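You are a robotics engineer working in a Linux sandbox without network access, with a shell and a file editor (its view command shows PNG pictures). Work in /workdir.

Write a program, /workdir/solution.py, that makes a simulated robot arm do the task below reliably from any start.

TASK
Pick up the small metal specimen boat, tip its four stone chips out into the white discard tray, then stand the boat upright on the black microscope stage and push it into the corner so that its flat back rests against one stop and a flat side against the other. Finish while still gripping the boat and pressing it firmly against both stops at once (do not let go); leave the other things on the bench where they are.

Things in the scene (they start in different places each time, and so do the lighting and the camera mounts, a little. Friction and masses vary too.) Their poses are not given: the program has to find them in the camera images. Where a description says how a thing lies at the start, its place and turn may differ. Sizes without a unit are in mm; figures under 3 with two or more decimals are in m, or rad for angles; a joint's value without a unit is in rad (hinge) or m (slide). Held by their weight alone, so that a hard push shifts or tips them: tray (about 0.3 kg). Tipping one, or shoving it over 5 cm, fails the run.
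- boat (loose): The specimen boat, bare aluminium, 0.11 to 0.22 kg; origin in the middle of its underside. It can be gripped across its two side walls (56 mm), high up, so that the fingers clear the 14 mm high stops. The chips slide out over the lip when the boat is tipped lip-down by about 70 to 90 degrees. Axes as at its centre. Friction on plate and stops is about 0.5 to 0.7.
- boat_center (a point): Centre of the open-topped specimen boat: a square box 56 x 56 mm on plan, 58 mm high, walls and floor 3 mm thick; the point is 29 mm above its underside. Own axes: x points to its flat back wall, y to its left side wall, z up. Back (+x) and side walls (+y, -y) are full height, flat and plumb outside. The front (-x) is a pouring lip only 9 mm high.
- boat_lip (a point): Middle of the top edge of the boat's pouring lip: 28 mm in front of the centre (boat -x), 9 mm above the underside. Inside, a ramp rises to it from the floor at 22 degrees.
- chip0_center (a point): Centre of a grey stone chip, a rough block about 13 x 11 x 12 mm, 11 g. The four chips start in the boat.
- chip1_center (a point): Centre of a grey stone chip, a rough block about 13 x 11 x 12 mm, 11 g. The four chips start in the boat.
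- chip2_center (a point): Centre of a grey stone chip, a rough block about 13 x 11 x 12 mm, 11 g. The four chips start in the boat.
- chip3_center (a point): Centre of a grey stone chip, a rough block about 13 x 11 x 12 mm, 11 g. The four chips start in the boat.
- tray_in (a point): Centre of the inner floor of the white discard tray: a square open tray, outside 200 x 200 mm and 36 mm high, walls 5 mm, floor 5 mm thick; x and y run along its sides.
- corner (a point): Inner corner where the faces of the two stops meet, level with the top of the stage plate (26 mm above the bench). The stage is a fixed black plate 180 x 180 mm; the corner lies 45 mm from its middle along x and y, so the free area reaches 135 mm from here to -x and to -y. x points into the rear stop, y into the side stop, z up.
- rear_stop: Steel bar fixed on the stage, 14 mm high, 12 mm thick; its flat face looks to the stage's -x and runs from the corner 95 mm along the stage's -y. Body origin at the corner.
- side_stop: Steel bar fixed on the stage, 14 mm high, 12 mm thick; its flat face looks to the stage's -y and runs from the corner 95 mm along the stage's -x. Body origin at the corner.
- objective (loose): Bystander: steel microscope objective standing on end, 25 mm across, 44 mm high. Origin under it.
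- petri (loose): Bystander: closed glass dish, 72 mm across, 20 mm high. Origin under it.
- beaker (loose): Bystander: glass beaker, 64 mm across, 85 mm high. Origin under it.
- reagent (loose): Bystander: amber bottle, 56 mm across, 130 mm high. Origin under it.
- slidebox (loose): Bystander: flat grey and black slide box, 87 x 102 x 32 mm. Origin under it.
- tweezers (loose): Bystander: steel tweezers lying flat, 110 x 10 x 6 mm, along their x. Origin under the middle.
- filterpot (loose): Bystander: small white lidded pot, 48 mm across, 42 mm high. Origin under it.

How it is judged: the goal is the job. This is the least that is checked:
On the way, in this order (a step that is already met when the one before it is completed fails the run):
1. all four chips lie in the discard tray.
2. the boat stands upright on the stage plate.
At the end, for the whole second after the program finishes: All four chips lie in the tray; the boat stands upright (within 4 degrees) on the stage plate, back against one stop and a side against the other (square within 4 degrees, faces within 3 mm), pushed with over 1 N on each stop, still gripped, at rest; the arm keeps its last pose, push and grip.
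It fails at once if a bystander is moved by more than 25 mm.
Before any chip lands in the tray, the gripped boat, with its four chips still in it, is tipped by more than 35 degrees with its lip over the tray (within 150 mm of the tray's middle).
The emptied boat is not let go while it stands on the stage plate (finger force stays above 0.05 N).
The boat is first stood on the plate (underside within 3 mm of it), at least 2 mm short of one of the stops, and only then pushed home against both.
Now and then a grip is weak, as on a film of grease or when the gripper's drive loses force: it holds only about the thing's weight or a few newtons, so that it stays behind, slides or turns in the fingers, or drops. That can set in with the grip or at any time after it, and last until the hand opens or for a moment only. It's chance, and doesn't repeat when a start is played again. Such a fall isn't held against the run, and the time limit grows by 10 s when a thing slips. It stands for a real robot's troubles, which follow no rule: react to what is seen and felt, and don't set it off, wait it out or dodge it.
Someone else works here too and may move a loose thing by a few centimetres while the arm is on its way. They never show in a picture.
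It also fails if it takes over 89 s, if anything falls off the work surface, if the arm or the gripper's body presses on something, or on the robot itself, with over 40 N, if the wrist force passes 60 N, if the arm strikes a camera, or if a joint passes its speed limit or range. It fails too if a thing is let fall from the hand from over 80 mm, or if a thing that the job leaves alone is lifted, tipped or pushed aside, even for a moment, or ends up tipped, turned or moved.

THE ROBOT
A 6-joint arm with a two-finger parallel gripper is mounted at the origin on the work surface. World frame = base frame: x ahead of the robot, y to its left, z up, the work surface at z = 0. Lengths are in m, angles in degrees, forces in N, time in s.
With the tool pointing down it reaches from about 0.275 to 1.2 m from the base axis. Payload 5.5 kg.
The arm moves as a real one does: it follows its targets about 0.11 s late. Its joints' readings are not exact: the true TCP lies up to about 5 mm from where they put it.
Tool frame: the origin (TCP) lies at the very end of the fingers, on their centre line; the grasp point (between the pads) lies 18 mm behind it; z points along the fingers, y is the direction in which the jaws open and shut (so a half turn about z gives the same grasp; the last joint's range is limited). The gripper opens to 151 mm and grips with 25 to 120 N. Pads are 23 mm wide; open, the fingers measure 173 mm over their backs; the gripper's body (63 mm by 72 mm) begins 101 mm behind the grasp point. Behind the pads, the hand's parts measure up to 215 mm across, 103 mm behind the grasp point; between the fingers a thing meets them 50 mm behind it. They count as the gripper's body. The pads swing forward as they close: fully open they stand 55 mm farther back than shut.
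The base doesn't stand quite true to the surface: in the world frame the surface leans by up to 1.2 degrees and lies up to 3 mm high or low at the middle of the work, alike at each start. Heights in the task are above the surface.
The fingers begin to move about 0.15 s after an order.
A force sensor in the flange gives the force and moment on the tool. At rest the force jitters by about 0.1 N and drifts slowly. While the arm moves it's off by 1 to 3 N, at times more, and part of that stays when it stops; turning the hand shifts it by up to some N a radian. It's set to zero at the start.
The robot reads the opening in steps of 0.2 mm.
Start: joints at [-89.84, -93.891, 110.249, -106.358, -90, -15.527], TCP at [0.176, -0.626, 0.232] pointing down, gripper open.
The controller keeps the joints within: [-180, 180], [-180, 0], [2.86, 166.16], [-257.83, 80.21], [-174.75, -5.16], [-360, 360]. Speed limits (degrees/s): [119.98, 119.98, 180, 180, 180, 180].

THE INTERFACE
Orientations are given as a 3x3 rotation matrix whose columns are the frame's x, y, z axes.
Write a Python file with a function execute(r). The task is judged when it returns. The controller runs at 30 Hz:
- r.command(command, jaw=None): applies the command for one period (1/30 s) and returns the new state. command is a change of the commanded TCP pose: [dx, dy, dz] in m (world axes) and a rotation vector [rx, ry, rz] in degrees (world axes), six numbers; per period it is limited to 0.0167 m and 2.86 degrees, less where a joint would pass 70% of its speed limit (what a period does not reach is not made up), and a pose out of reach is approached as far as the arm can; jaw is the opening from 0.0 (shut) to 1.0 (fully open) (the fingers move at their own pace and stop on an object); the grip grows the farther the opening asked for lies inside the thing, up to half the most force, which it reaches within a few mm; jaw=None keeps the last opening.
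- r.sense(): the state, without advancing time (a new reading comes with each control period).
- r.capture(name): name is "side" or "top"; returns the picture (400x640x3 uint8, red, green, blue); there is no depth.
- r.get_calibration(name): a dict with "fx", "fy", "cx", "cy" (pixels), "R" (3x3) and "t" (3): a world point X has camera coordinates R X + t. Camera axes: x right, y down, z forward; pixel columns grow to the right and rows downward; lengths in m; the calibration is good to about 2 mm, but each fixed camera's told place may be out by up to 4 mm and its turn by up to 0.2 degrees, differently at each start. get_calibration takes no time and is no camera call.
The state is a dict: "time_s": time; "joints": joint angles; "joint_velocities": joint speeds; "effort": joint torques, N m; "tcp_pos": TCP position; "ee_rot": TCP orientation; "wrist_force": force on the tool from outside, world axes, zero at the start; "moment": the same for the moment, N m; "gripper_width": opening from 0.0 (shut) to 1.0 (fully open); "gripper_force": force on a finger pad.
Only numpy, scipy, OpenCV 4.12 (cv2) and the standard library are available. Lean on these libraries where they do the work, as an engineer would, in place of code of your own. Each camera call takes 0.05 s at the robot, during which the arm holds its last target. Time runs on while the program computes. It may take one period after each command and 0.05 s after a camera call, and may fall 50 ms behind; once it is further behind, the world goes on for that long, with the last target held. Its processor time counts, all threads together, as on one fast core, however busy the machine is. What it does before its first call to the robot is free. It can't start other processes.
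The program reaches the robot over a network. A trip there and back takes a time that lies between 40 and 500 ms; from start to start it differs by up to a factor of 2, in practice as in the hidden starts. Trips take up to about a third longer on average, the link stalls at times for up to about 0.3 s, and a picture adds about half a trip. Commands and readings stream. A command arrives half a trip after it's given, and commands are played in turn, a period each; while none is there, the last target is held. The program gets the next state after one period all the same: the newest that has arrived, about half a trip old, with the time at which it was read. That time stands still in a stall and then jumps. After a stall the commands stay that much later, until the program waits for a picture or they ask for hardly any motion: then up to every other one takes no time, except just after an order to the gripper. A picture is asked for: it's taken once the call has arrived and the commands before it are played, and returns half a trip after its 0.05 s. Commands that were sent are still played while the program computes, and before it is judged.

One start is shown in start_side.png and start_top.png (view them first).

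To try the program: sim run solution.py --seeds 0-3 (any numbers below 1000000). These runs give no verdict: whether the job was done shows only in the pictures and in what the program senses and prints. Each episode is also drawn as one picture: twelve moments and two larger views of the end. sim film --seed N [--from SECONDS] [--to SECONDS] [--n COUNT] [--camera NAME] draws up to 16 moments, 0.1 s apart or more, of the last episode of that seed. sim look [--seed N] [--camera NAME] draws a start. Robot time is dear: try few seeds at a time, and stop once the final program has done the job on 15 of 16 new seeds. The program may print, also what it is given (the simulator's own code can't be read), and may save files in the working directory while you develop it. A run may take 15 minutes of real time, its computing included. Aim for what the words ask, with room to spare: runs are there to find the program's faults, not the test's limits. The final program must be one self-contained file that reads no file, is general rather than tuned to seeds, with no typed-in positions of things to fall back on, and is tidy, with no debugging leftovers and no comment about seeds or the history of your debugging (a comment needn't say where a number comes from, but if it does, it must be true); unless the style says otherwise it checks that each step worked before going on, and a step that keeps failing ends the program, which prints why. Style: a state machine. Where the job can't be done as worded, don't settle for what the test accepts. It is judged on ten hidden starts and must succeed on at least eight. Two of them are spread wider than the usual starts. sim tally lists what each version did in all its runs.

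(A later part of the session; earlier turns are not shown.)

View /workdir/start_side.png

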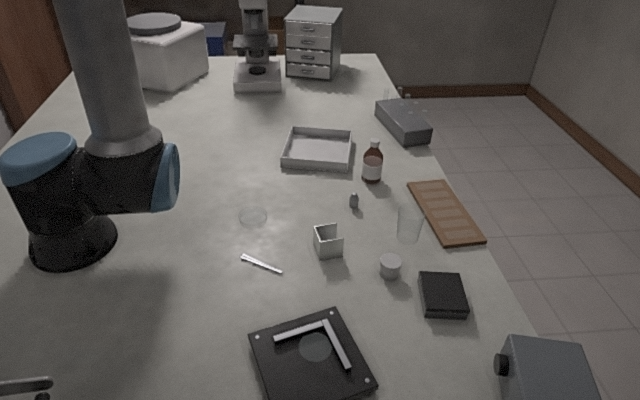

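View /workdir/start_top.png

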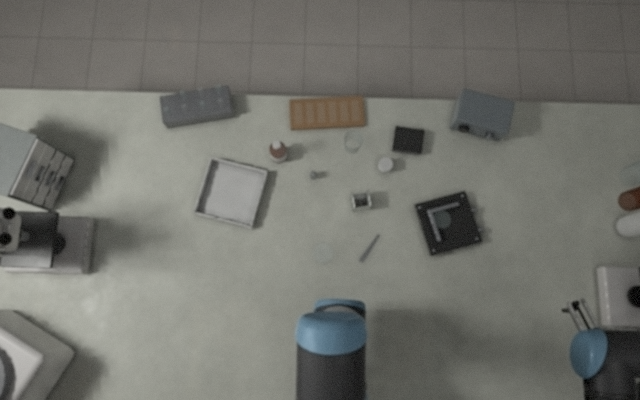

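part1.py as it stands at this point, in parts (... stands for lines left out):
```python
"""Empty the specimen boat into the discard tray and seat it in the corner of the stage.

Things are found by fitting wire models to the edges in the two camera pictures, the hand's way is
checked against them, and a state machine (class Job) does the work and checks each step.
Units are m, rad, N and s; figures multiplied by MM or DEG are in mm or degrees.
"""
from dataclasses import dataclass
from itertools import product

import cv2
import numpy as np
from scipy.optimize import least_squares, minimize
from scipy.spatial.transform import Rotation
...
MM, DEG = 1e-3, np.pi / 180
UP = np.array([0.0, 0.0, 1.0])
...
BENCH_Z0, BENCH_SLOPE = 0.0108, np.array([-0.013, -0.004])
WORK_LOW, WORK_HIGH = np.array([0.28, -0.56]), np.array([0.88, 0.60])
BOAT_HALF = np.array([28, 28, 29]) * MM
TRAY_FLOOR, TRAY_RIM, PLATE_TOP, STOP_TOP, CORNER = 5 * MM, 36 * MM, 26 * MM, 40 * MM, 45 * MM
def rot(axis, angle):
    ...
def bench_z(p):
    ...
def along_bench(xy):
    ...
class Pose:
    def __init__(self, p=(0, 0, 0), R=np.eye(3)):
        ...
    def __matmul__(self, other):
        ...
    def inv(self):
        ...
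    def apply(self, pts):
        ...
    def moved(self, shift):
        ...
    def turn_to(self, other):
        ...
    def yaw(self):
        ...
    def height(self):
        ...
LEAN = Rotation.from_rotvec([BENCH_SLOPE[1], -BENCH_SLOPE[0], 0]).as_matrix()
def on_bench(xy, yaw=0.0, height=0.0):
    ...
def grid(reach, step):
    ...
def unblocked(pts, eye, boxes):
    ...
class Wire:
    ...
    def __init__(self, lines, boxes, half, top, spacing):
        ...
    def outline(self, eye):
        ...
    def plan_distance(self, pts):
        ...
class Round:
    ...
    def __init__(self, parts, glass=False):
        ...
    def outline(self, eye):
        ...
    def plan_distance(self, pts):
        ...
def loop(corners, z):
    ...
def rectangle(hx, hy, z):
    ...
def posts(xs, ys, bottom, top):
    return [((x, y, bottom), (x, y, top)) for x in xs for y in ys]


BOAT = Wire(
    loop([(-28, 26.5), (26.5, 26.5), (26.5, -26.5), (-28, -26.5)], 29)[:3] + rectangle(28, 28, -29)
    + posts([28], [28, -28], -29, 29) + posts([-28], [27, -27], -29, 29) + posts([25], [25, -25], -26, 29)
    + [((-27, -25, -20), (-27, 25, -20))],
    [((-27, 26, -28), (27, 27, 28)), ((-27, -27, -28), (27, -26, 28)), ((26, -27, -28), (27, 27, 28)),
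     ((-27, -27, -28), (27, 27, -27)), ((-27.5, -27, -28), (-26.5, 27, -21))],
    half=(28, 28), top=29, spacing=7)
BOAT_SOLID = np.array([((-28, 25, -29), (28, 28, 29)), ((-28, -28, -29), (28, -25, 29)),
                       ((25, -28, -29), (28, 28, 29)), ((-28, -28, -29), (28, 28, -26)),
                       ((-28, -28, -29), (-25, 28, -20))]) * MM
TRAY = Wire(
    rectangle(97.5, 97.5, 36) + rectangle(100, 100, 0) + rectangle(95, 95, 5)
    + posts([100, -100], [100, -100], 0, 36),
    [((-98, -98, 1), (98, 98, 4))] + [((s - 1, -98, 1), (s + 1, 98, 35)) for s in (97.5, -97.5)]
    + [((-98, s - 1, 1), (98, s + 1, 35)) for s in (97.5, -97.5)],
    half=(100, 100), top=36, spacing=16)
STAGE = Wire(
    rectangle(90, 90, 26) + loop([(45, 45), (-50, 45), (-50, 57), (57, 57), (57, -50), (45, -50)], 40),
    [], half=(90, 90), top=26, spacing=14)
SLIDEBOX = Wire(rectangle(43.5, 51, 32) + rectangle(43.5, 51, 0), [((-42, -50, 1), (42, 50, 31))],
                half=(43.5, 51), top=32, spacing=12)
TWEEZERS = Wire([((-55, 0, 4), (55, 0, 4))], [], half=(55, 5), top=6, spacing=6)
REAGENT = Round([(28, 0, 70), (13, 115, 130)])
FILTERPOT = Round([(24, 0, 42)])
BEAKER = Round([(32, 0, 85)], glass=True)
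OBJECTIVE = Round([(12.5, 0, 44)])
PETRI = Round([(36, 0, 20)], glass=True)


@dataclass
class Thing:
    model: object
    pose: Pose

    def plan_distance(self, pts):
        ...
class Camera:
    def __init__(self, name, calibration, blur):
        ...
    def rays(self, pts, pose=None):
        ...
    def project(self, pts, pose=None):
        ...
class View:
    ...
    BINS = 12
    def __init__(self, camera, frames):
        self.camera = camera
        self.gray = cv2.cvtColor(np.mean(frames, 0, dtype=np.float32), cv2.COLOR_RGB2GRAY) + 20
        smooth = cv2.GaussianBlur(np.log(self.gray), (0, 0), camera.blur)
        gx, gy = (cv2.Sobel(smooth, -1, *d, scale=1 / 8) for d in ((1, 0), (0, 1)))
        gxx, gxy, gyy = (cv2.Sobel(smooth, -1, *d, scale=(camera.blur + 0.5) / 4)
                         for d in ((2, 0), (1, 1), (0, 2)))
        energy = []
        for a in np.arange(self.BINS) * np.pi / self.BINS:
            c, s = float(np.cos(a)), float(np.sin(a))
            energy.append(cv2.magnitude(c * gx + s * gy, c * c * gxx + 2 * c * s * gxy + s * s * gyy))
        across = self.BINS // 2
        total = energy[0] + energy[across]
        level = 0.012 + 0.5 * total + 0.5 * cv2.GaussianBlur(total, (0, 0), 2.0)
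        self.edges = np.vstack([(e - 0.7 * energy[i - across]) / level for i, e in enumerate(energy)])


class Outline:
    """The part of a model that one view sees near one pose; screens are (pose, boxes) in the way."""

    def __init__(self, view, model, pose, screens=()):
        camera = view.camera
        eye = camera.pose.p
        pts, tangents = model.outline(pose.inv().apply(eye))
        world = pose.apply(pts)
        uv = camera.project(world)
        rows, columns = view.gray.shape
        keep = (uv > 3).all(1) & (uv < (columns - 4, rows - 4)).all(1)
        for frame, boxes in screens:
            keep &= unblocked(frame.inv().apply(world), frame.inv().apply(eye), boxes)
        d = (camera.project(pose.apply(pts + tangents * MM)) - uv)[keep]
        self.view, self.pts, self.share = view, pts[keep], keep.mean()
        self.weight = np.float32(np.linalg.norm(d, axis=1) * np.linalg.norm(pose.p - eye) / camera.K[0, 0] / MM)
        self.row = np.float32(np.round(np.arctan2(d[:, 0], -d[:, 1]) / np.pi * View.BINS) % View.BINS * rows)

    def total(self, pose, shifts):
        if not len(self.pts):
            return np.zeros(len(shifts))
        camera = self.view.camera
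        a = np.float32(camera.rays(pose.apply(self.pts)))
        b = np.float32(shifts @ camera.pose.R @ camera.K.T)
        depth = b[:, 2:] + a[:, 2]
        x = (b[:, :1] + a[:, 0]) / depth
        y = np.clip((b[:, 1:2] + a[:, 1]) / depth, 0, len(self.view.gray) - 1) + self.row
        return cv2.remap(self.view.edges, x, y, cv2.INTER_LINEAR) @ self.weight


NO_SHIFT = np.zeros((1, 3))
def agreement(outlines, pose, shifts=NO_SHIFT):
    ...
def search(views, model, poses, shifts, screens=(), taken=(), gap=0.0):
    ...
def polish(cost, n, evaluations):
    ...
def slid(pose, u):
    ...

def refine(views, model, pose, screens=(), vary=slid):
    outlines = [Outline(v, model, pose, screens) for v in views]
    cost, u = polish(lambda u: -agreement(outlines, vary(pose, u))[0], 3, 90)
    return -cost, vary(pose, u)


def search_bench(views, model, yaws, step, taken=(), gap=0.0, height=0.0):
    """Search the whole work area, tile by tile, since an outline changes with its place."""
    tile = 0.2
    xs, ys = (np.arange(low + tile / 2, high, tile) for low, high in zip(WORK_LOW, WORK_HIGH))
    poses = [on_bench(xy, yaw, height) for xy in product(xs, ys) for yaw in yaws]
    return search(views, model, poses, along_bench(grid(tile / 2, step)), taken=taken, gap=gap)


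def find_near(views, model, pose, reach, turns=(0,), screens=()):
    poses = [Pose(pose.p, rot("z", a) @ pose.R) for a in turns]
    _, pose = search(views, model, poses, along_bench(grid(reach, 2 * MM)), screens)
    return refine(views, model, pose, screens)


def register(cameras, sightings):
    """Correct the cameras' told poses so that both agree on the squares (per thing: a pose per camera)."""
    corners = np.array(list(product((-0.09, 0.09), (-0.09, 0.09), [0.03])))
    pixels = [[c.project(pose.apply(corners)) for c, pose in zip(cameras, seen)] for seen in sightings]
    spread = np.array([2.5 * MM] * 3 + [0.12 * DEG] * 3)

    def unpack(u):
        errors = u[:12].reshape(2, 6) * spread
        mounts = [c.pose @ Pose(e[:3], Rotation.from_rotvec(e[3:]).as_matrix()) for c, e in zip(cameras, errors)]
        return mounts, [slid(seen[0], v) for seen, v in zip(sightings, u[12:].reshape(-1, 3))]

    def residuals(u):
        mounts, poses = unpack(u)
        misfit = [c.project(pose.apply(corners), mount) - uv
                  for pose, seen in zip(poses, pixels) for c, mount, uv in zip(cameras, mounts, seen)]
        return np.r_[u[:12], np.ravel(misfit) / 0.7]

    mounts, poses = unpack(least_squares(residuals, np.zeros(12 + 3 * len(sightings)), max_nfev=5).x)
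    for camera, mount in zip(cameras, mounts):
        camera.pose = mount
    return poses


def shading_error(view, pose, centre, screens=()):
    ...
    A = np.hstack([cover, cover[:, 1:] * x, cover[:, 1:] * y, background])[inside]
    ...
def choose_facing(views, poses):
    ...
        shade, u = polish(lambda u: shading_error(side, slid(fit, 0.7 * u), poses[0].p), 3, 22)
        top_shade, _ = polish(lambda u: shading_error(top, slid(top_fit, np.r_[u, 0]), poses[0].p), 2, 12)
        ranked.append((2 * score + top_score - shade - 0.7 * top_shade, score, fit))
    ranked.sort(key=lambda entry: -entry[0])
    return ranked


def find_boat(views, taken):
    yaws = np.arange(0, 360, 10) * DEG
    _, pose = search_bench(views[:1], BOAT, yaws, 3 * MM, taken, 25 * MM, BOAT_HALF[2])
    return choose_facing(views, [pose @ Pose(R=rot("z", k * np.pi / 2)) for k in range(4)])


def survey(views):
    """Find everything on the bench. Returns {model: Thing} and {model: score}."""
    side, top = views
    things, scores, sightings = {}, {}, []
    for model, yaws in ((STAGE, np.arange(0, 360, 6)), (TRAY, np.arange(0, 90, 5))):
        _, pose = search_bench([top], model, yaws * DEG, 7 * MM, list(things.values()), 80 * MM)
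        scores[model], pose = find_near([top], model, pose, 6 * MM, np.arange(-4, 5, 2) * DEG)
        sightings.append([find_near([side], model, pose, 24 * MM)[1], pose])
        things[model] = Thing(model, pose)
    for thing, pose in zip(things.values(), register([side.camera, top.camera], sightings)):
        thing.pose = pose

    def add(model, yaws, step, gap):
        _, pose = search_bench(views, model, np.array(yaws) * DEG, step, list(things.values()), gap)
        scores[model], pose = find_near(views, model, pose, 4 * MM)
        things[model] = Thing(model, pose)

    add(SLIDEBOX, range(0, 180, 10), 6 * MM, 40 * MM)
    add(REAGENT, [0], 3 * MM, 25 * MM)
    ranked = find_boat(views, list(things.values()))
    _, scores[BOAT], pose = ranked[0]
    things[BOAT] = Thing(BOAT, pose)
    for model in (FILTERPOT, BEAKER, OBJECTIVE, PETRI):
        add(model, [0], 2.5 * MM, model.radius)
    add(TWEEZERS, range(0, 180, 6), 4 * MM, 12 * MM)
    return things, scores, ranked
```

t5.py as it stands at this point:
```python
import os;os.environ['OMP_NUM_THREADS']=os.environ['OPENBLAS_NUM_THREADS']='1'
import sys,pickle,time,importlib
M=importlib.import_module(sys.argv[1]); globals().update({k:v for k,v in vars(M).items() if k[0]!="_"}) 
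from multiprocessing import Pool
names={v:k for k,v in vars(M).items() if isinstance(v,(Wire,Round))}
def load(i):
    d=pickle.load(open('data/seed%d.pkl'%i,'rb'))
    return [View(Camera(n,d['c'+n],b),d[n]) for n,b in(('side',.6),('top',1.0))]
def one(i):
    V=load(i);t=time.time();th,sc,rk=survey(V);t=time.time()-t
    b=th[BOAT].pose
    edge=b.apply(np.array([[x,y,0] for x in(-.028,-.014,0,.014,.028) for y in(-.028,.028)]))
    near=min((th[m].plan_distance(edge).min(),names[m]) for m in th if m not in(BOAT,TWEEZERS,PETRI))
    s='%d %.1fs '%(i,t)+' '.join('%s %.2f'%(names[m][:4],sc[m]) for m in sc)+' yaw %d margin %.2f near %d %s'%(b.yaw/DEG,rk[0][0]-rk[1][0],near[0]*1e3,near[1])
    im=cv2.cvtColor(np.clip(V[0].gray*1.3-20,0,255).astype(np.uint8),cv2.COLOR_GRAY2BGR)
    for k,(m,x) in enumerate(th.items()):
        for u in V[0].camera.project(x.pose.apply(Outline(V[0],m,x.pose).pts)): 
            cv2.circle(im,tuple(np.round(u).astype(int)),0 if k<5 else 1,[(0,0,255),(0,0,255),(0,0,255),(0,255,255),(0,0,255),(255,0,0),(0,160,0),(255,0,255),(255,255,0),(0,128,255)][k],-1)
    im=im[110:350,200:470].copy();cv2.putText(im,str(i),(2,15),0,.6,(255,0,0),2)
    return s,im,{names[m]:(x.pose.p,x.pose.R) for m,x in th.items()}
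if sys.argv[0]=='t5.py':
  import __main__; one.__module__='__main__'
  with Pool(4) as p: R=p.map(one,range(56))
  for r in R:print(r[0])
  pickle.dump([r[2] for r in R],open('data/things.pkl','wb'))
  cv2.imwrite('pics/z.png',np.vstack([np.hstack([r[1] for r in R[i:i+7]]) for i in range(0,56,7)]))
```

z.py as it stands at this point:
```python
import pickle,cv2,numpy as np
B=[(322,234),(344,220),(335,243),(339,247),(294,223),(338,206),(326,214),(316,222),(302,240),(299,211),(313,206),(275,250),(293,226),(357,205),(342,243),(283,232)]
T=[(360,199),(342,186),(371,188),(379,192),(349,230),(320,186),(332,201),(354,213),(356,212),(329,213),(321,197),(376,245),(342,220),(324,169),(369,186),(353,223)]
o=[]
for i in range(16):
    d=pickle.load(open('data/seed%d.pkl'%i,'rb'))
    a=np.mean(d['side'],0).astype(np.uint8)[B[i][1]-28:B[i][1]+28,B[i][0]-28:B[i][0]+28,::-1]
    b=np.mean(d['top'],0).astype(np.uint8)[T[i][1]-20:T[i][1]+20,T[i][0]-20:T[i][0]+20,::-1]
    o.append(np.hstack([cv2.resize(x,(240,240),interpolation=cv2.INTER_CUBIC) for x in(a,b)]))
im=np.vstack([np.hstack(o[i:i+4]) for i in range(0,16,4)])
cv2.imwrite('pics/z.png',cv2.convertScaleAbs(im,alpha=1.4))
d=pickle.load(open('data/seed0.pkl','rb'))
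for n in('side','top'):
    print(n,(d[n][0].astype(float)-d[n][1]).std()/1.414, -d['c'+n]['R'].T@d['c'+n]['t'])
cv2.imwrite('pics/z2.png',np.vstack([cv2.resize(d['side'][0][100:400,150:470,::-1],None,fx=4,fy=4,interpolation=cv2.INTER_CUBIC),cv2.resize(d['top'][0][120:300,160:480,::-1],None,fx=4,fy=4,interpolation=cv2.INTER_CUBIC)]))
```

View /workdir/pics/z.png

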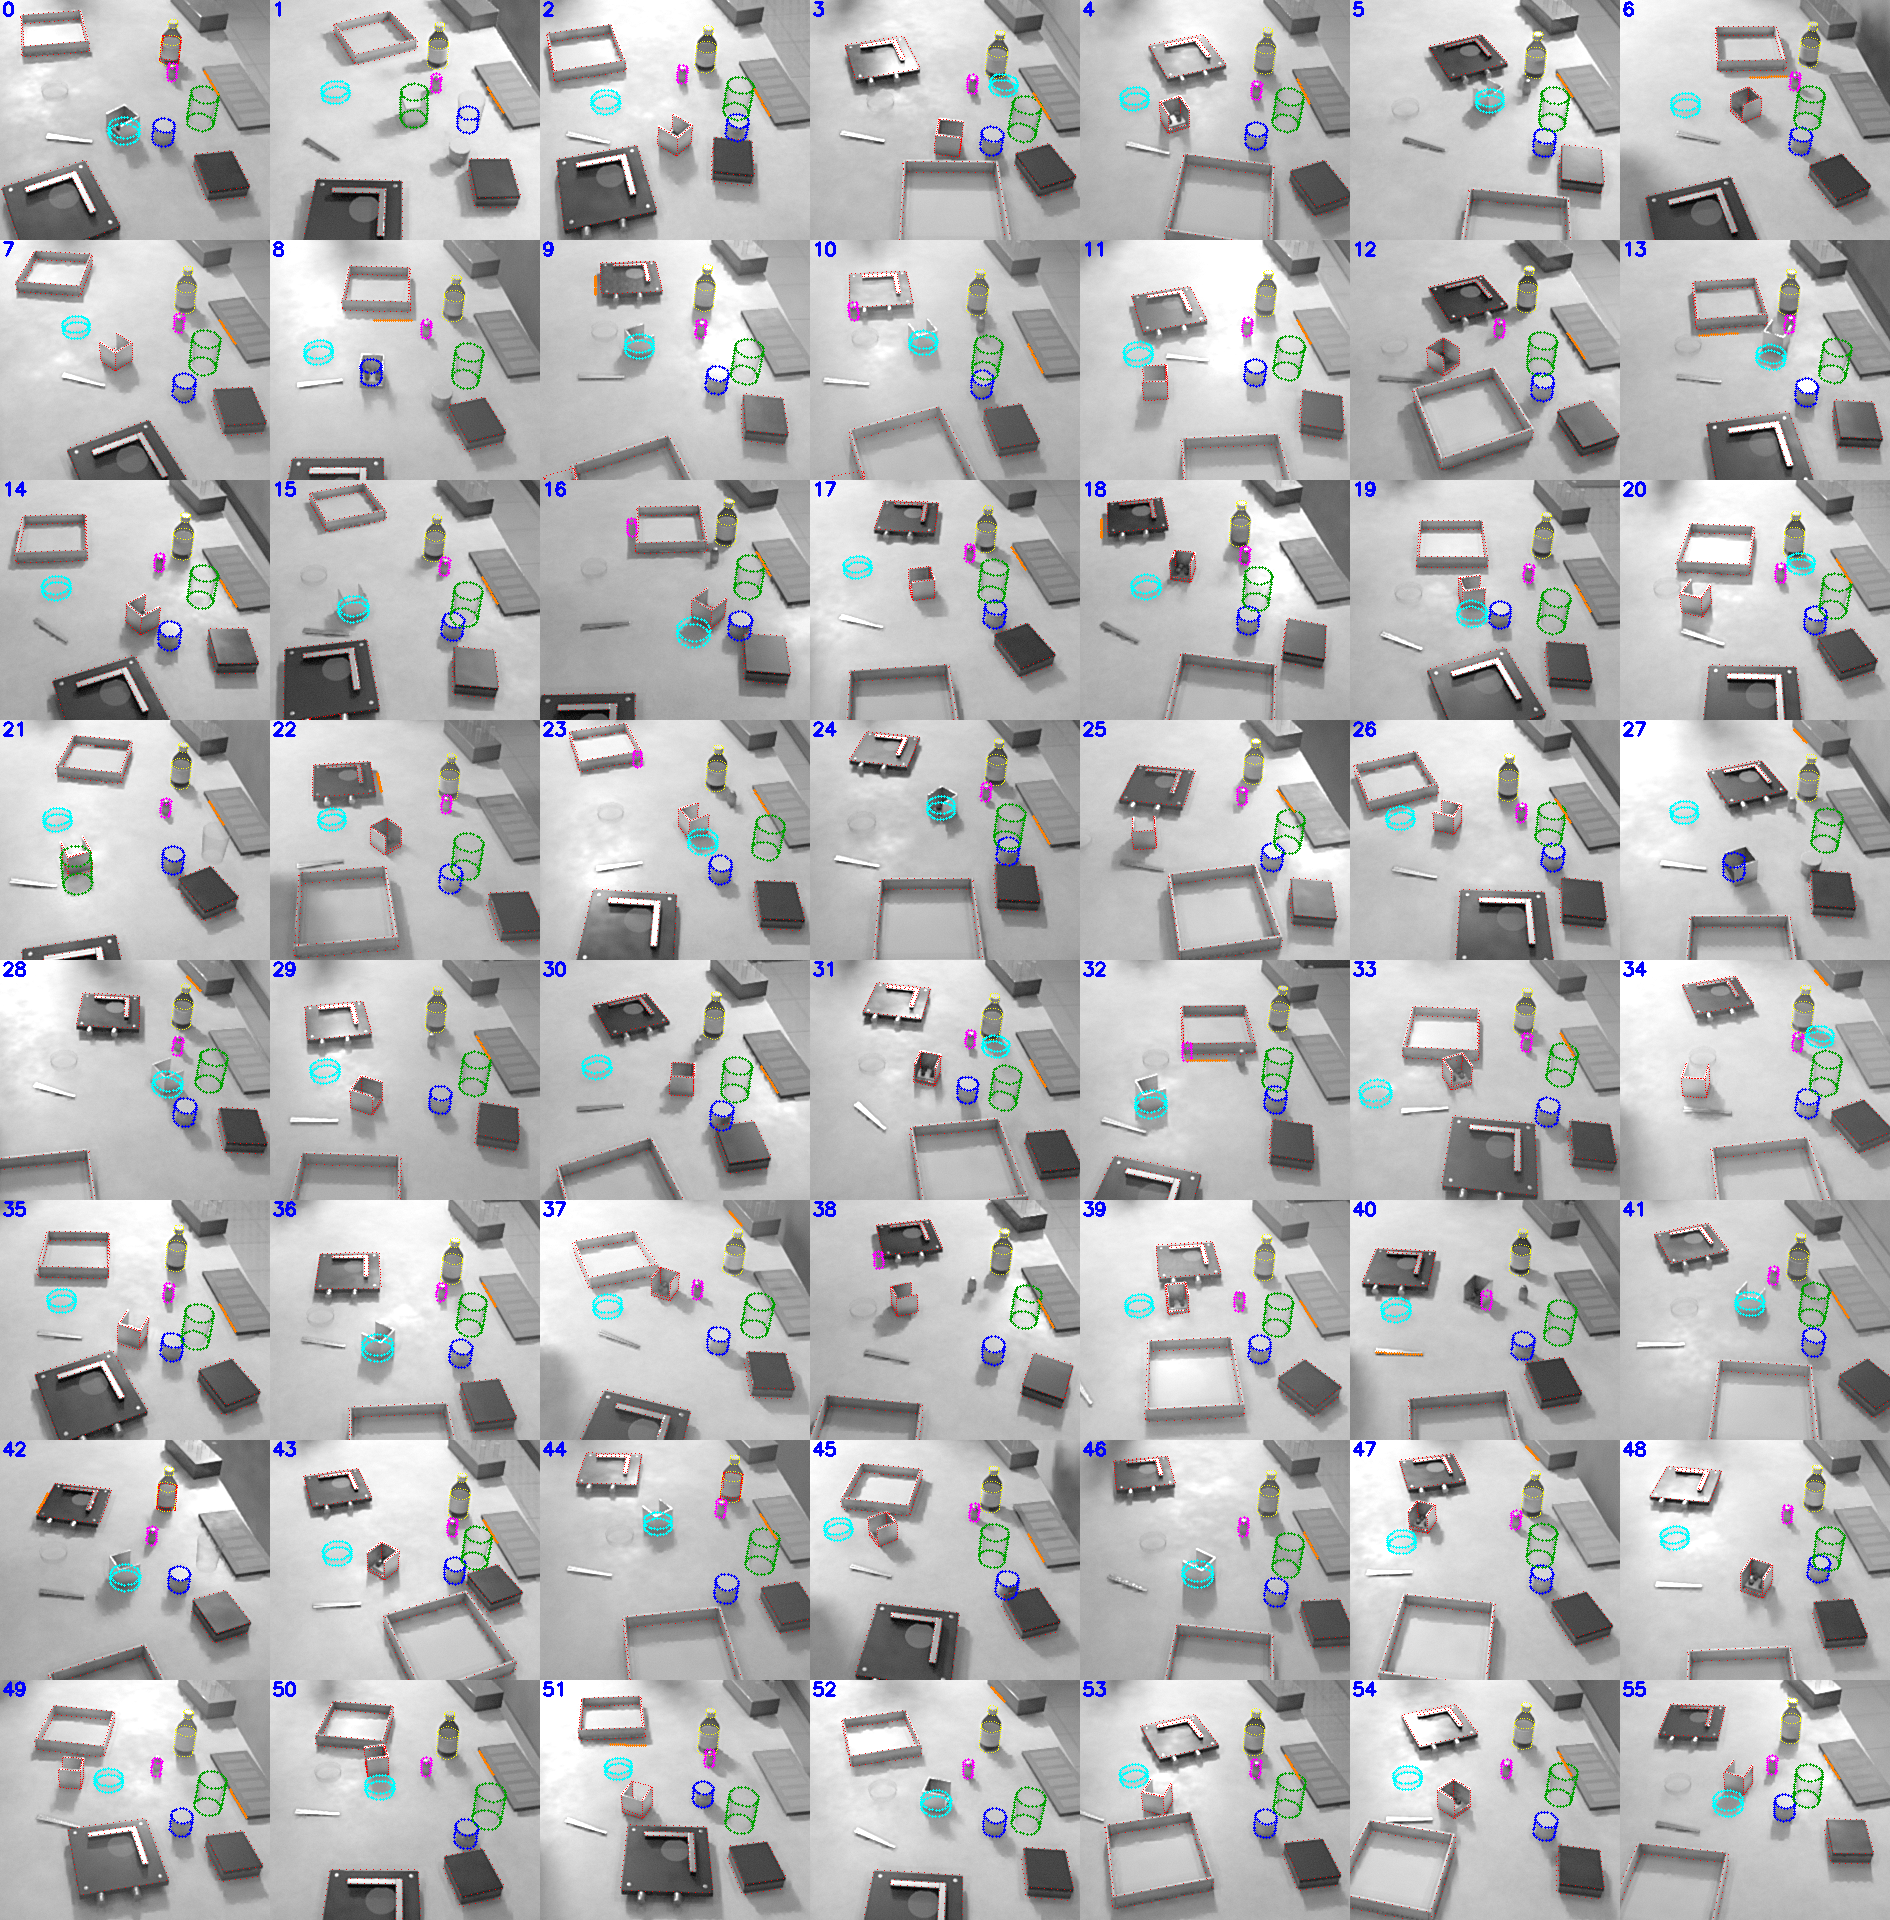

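```bash
cd /workdir; python3 - <<'E'
t=open('part1.py').read()
t=t.replace('''TWEEZERS = Wire([((-55, 0, 4), (55, 0, 4))], [], half=(55, 5), top=6, spacing=6)
''','').replace('''PETRI = Round([(36, 0, 20)], glass=True)
''','''FLAT_THINGS = 20 * MM  # the dish and the tweezers are not looked for: the hand passes above this
''')
t=t.replace('''        self.edges = np.vstack([(e - 0.7 * energy[i - across]) / level for i, e in enumerate(energy)])
''','''        self.edges = np.vstack([(e - 0.7 * energy[i - across]) / level for i, e in enumerate(energy)])

    def without(self, thing):
        """A copy in which the thing's edges are blanked, so that no other model is drawn to them."""
        pts, _ = thing.model.outline(thing.pose.inv().apply(self.camera.pose.p))
        mask = np.zeros(self.gray.shape, np.uint8)
        hull = cv2.convexHull(np.int32(np.round(self.camera.project(thing.pose.apply(pts)))))
        cv2.fillConvexPoly(mask, hull, 1)
        cv2.polylines(mask, [hull], True, 1, 3)
        view = copy(self)
        view.edges = self.edges.copy()
        view.edges.reshape(self.BINS, *mask.shape)[:, mask > 0] = 0.1
        return view
''').replace("from dataclasses","from copy import copy\nfrom dataclasses")
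t=t.replace('''        keep = (uv > 3).all(1) & (uv < (columns - 4, rows - 4)).all(1)
''','''        keep = np.ones(len(pts), bool)
''').replace("rows, columns = view.gray.shape","rows = len(view.gray)")
t=t.replace("        y = np.clip((b[:, 1:2] + a[:, 1]) / depth, 0, len(self.view.gray) - 1) + self.row\n        return cv2.remap(self.view.edges, x, y, cv2.INTER_LINEAR) @ self.weight",
"        y = np.clip((b[:, 1:2] + a[:, 1]) / depth, 0, len(self.view.gray) - 1) + self.row\n        return cv2.remap(self.view.edges, x, y, cv2.INTER_LINEAR) @ self.weight")
t=t.replace("        self.edges = np.vstack([(e","        level[[0, -1]] = np.inf\n        self.edges = np.vstack([(e")
a=t.index("def search_bench"); b=t.index("def register")
t=t[:a]+'''def find_near(views, model, pose, reach, turns=(0,), screens=()):
    poses = [Pose(pose.p, rot("z", a) @ pose.R) for a in turns]
    _, pose = search(views, model, poses, along_bench(grid(reach, 2 * MM)), screens)
    return refine(views, model, pose, screens)


def find_anywhere(views, model, yaws, step, taken, gap, height=0.0):
    """Search the work area tile by tile, since an outline changes with its place, and refine the best."""
    tile = 0.2
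    shifts = along_bench(grid(tile / 2, step))
    xs, ys = (np.arange(low + tile / 2, high, tile) for low, high in zip(WORK_LOW, WORK_HIGH))
    found = [search(views, model, [on_bench(xy, yaw, height) for yaw in yaws], shifts, taken=taken, gap=gap)
             for xy in product(xs, ys)]
    turns = np.diff(yaws[:2]) * [-1 / 3, 0, 1 / 3] if len(yaws) > 1 else [0]
    found.sort(key=lambda f: -f[0])
    return max((find_near(views, model, pose, step, turns) for _, pose in found[:3]), key=lambda f: f[0])


'''+t[b:]
a=t.index("def find_boat")
t=t[:a]+'''def survey(views):
    """Find everything on the bench. Returns {model: Thing} and {model: score}."""
    side, top = views
    things, scores, sightings = {}, {}, []
    for model, yaws in ((STAGE, np.arange(0, 360, 6)), (TRAY, np.arange(0, 90, 5))):
        scores[model], pose = find_anywhere([top], model, yaws * DEG, 8 * MM, things.values(), 80 * MM)
        sightings.append([find_near([side], model, pose, 24 * MM)[1], pose])
        things[model] = Thing(model, pose)
    rest = views
    for thing, pose in zip(things.values(), register([side.camera, top.camera], sightings)):
        thing.pose = pose
        rest = [v.without(thing) for v in rest]
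    for model, yaws, step in ((SLIDEBOX, np.arange(0, 180, 10), 6), (REAGENT, np.zeros(1), 3),
                              (BOAT, np.arange(0, 360, 12), 4), (FILTERPOT, np.zeros(1), 3),
                              (BEAKER, np.zeros(1), 2.5), (OBJECTIVE, np.zeros(1), 2)):
        scores[model], pose = find_anywhere(rest, model, yaws * DEG, step * MM, things.values(), 20 * MM,
                                            BOAT_HALF[2] if model is BOAT else 0.0)
        if model is BOAT:
            ranked = choose_facing(views, [pose @ Pose(R=rot("z", k * np.pi / 2)) for k in range(4)])
            pose = ranked[0][2]
        things[model] = Thing(model, pose)
        rest = [v.without(things[model]) for v in rest]
    return things, scores, ranked
'''
open('part1.py','w').write(t)
E
sed -i 's/(BOAT,TWEEZERS,PETRI)/(BOAT,)/' t5.py; python3 t5.py part1
python3 - <<'E'
import pickle,cv2,numpy as np
from part1 import *
T=pickle.load(open('data/things.pkl','rb'));o=[]
for i in range(0,8):
    d=pickle.load(open('data/seed%d.pkl'%i,'rb'));c=[]
    for n in('side','top'):
        u=Camera(n,d['c'+n],1).project(T[i]['OBJECTIVE'][0]+[0,0,.02])
        c.append(cv2.resize(cv2.getRectSubPix(np.uint8(np.mean(d[n],0)*1.2),(30,30),tuple(u)),None,fx=7,fy=7,interpolation=cv2.INTER_CUBIC))
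    o.append(np.vstack(c))
cv2.imwrite('pics/z2.png',np.hstack(o))
E
```

View /workdir/pics/z.png

View /workdir/pics/z2.png

```text
0 3.2s STAG 0.70 TRAY 0.71 SLID 0.76 REAG 0.45 BOAT 0.51 FILT 0.58 BEAK 0.34 OBJE 0.39 yaw 32 margin 0.57 near 32 FILTERPOT
1 3.1s STAG 0.77 TRAY 0.63 SLID 0.76 REAG 0.52 BOAT 0.62 FILT 0.45 BEAK 0.29 OBJE 0.39 yaw -85 margin 0.37 near 71 FILTERPOT
2 3.2s STAG 0.75 TRAY 0.81 SLID 0.73 REAG 0.50 BOAT 0.54 FILT 0.47 BEAK 0.37 OBJE 0.42 yaw -45 margin 0.41 near 50 SLIDEBOX
3 3.2s STAG 0.69 TRAY 0.73 SLID 0.74 REAG 0.43 BOAT 0.57 FILT 0.57 BEAK 0.35 OBJE 0.36 yaw 164 margin 0.53 near 44 TRAY
4 3.3s STAG 0.72 TRAY 0.68 SLID 0.71 REAG 0.42 BOAT 0.52 FILT 0.50 BEAK 0.38 OBJE 0.41 yaw 110 margin 0.40 near 107 TRAY
5 3.1s STAG 0.68 TRAY 0.73 SLID 0.76 REAG 0.50 BOAT 0.55 FILT 0.47 BEAK 0.44 OBJE 0.32 yaw -50 margin 0.40 near 83 STAGE
6 3.2s STAG 0.75 TRAY 0.82 SLID 0.68 REAG 0.47 BOAT 0.60 FILT 0.47 BEAK 0.39 OBJE 0.38 yaw 30 margin 0.64 near 86 BEAKER
7 3.1s STAG 0.75 TRAY 0.68 SLID 0.75 REAG 0.45 BOAT 0.49 FILT 0.47 BEAK 0.40 OBJE 0.41 yaw -53 margin 0.27 near 137 FILTERPOT
8 3.4s STAG 0.84 TRAY 0.71 SLID 0.71 REAG 0.47 BOAT 0.58 FILT 0.41 BEAK 0.38 OBJE 0.39 yaw 84 margin 0.39 near 115 FILTERPOT
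9 3.2s STAG 0.72 TRAY 0.72 SLID 0.78 REAG 0.49 BOAT 0.49 FILT 0.56 BEAK 0.39 OBJE 0.42 yaw -155 margin 0.21 near 132 OBJECTIVE
10 3.2s STAG 0.78 TRAY 0.76 SLID 0.75 REAG 0.48 BOAT 0.51 FILT 0.55 BEAK 0.37 OBJE 0.33 yaw -68 margin 0.29 near 109 BEAKER
11 3.2s STAG 0.72 TRAY 0.78 SLID 0.78 REAG 0.46 BOAT 0.71 FILT 0.48 BEAK 0.43 OBJE 0.41 yaw 0 margin 0.35 near 140 TRAY
12 3.4s STAG 0.71 TRAY 0.78 SLID 0.72 REAG 0.52 BOAT 0.54 FILT 0.58 BEAK 0.46 OBJE 0.40 yaw 128 margin 0.47 near 48 TRAY
13 3.3s STAG 0.77 TRAY 0.82 SLID 0.80 REAG 0.50 BOAT 0.48 FILT 0.61 BEAK 0.36 OBJE 0.35 yaw -122 margin 0.43 near 55 TRAY
14 3.2s STAG 0.74 TRAY 0.83 SLID 0.77 REAG 0.50 BOAT 0.50 FILT 0.52 BEAK 0.41 OBJE 0.42 yaw -151 margin 0.43 near 29 FILTERPOT
15 3.1s STAG 0.81 TRAY 0.74 SLID 0.76 REAG 0.47 BOAT 0.58 FILT 0.49 BEAK 0.43 OBJE 0.41 yaw -72 margin 0.26 near 86 STAGE
16 3.3s STAG 0.74 TRAY 0.80 SLID 0.72 REAG 0.51 BOAT 0.55 FILT 0.51 BEAK 0.43 OBJE 0.42 yaw -136 margin 0.36 near 28 FILTERPOT
17 3.2s STAG 0.71 TRAY 0.69 SLID 0.67 REAG 0.45 BOAT 0.62 FILT 0.42 BEAK 0.38 OBJE 0.38 yaw 3 margin 0.30 near 111 BEAKER
18 3.0s STAG 0.79 TRAY 0.75 SLID 0.77 REAG 0.50 BOAT 0.58 FILT 0.51 BEAK 0.45 OBJE 0.34 yaw 71 margin 0.29 near 127 OBJECTIVE
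19 2.9s STAG 0.70 TRAY 0.83 SLID 0.79 REAG 0.47 BOAT 0.55 FILT 0.59 BEAK 0.42 OBJE 0.44 yaw -172 margin 0.41 near 38 FILTERPOT
20 3.2s STAG 0.75 TRAY 0.69 SLID 0.73 REAG 0.48 BOAT 0.52 FILT 0.53 BEAK 0.39 OBJE 0.42 yaw -116 margin 0.21 near 105 TRAY
21 3.2s STAG 0.76 TRAY 0.58 SLID 0.67 REAG 0.51 BOAT 0.54 FILT 0.50 BEAK 0.36 OBJE 0.41 yaw -74 margin 0.43 near 163 FILTERPOT
22 3.2s STAG 0.80 TRAY 0.75 SLID 0.74 REAG 0.46 BOAT 0.56 FILT 0.45 BEAK 0.37 OBJE 0.35 yaw 125 margin 0.40 near 72 TRAY
23 3.0s STAG 0.76 TRAY 0.74 SLID 0.76 REAG 0.51 BOAT 0.50 FILT 0.58 BEAK 0.29 OBJE 0.30 yaw -159 margin 0.34 near 103 OBJECTIVE
24 3.2s STAG 0.68 TRAY 0.71 SLID 0.75 REAG 0.46 BOAT 0.49 FILT 0.49 BEAK 0.33 OBJE 0.35 yaw 41 margin 0.43 near 87 OBJECTIVE
25 3.1s STAG 0.68 TRAY 0.80 SLID 0.74 REAG 0.49 BOAT 0.55 FILT 0.54 BEAK 0.30 OBJE 0.43 yaw -91 margin 0.24 near 90 STAGE
26 3.1s STAG 0.75 TRAY 0.79 SLID 0.78 REAG 0.49 BOAT 0.55 FILT 0.54 BEAK 0.41 OBJE 0.41 yaw -28 margin 0.40 near 98 TRAY
27 2.9s STAG 0.75 TRAY 0.75 SLID 0.69 REAG 0.45 BOAT 0.55 FILT 0.37 BEAK 0.33 OBJE 0.32 yaw 20 margin 0.59 near 102 FILTERPOT
28 3.0s STAG 0.72 TRAY 0.62 SLID 0.77 REAG 0.46 BOAT 0.54 FILT 0.57 BEAK 0.32 OBJE 0.36 yaw -155 margin 0.32 near 42 BEAKER
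29 3.1s STAG 0.80 TRAY 0.68 SLID 0.74 REAG 0.48 BOAT 0.52 FILT 0.47 BEAK 0.41 OBJE 0.31 yaw 150 margin 0.45 near 111 FILTERPOT
30 3.0s STAG 0.71 TRAY 0.75 SLID 0.75 REAG 0.51 BOAT 0.65 FILT 0.44 BEAK 0.26 OBJE 0.29 yaw -11 margin 0.33 near 75 FILTERPOT
31 2.9s STAG 0.73 TRAY 0.74 SLID 0.77 REAG 0.45 BOAT 0.57 FILT 0.57 BEAK 0.41 OBJE 0.40 yaw 70 margin 0.61 near 60 FILTERPOT
32 2.8s STAG 0.76 TRAY 0.80 SLID 0.79 REAG 0.51 BOAT 0.58 FILT 0.53 BEAK 0.41 OBJE 0.32 yaw -159 margin 0.50 near 149 STAGE
33 2.9s STAG 0.77 TRAY 0.69 SLID 0.70 REAG 0.50 BOAT 0.43 FILT 0.56 BEAK 0.32 OBJE 0.40 yaw 110 margin 0.59 near 40 TRAY
34 2.8s STAG 0.73 TRAY 0.68 SLID 0.68 REAG 0.48 BOAT 0.48 FILT 0.45 BEAK 0.34 OBJE 0.39 yaw -101 margin 0.14 near 173 TRAY
35 2.9s STAG 0.71 TRAY 0.76 SLID 0.69 REAG 0.47 BOAT 0.55 FILT 0.48 BEAK 0.43 OBJE 0.47 yaw -119 margin 0.35 near 47 FILTERPOT
36 2.9s STAG 0.75 TRAY 0.73 SLID 0.73 REAG 0.46 BOAT 0.52 FILT 0.50 BEAK 0.43 OBJE 0.33 yaw -38 margin 0.44 near 132 FILTERPOT
37 3.0s STAG 0.76 TRAY 0.70 SLID 0.74 REAG 0.47 BOAT 0.48 FILT 0.56 BEAK 0.36 OBJE 0.46 yaw 60 margin 0.54 near 40 TRAY
38 2.9s STAG 0.74 TRAY 0.75 SLID 0.73 REAG 0.47 BOAT 0.54 FILT 0.43 BEAK 0.35 OBJE 0.39 yaw -164 margin 0.18 near 154 OBJECTIVE
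39 2.8s STAG 0.79 TRAY 0.75 SLID 0.65 REAG 0.45 BOAT 0.57 FILT 0.52 BEAK 0.42 OBJE 0.42 yaw 92 margin 0.46 near 75 STAGE
40 2.8s STAG 0.72 TRAY 0.74 SLID 0.69 REAG 0.46 BOAT 0.50 FILT 0.45 BEAK 0.35 OBJE 0.34 yaw 53 margin 0.69 near 68 OBJECTIVE
41 3.0s STAG 0.69 TRAY 0.70 SLID 0.64 REAG 0.48 BOAT 0.44 FILT 0.56 BEAK 0.38 OBJE 0.40 yaw -125 margin 0.24 near 92 OBJECTIVE
42 2.9s STAG 0.68 TRAY 0.72 SLID 0.70 REAG 0.48 BOAT 0.48 FILT 0.59 BEAK 0.28 OBJE 0.43 yaw -164 margin 0.19 near 70 FILTERPOT
43 2.9s STAG 0.69 TRAY 0.75 SLID 0.71 REAG 0.47 BOAT 0.52 FILT 0.45 BEAK 0.37 OBJE 0.40 yaw 45 margin 0.44 near 114 FILTERPOT
44 3.0s STAG 0.73 TRAY 0.75 SLID 0.75 REAG 0.45 BOAT 0.47 FILT 0.53 BEAK 0.34 OBJE 0.32 yaw -61 margin 0.41 near 131 OBJECTIVE
45 3.0s STAG 0.75 TRAY 0.79 SLID 0.70 REAG 0.51 BOAT 0.52 FILT 0.48 BEAK 0.31 OBJE 0.39 yaw 25 margin 0.30 near 63 TRAY
46 2.9s STAG 0.71 TRAY 0.69 SLID 0.81 REAG 0.45 BOAT 0.48 FILT 0.55 BEAK 0.38 OBJE 0.44 yaw -39 margin 0.55 near 130 FILTERPOT
47 2.9s STAG 0.73 TRAY 0.77 SLID 0.74 REAG 0.48 BOAT 0.54 FILT 0.56 BEAK 0.34 OBJE 0.38 yaw 64 margin 0.51 near 116 STAGE
48 2.9s STAG 0.71 TRAY 0.71 SLID 0.81 REAG 0.50 BOAT 0.54 FILT 0.54 BEAK 0.31 OBJE 0.39 yaw 61 margin 0.50 near 90 FILTERPOT
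49 2.8s STAG 0.73 TRAY 0.71 SLID 0.73 REAG 0.46 BOAT 0.63 FILT 0.50 BEAK 0.37 OBJE 0.44 yaw -9 margin 0.30 near 93 TRAY
50 2.8s STAG 0.78 TRAY 0.68 SLID 0.73 REAG 0.51 BOAT 0.58 FILT 0.47 BEAK 0.36 OBJE 0.40 yaw 2 margin 0.54 near 51 TRAY
51 2.8s STAG 0.78 TRAY 0.84 SLID 0.74 REAG 0.46 BOAT 0.49 FILT 0.47 BEAK 0.36 OBJE 0.33 yaw 61 margin 0.01 near 47 STAGE
52 2.9s STAG 0.80 TRAY 0.75 SLID 0.78 REAG 0.50 BOAT 0.51 FILT 0.49 BEAK 0.38 OBJE 0.40 yaw 157 margin 0.42 near 93 OBJECTIVE
53 2.8s STAG 0.69 TRAY 0.75 SLID 0.81 REAG 0.47 BOAT 0.48 FILT 0.54 BEAK 0.37 OBJE 0.39 yaw -113 margin 0.23 near 36 TRAY
54 2.8s STAG 0.69 TRAY 0.68 SLID 0.73 REAG 0.47 BOAT 0.47 FILT 0.57 BEAK 0.30 OBJE 0.41 yaw 131 margin 0.45 near 80 TRAY
55 2.8s STAG 0.72 TRAY 0.76 SLID 0.78 REAG 0.49 BOAT 0.57 FILT 0.49 BEAK 0.48 OBJE 0.41 yaw -123 margin 0.39 near 59 OBJECTIVE
```

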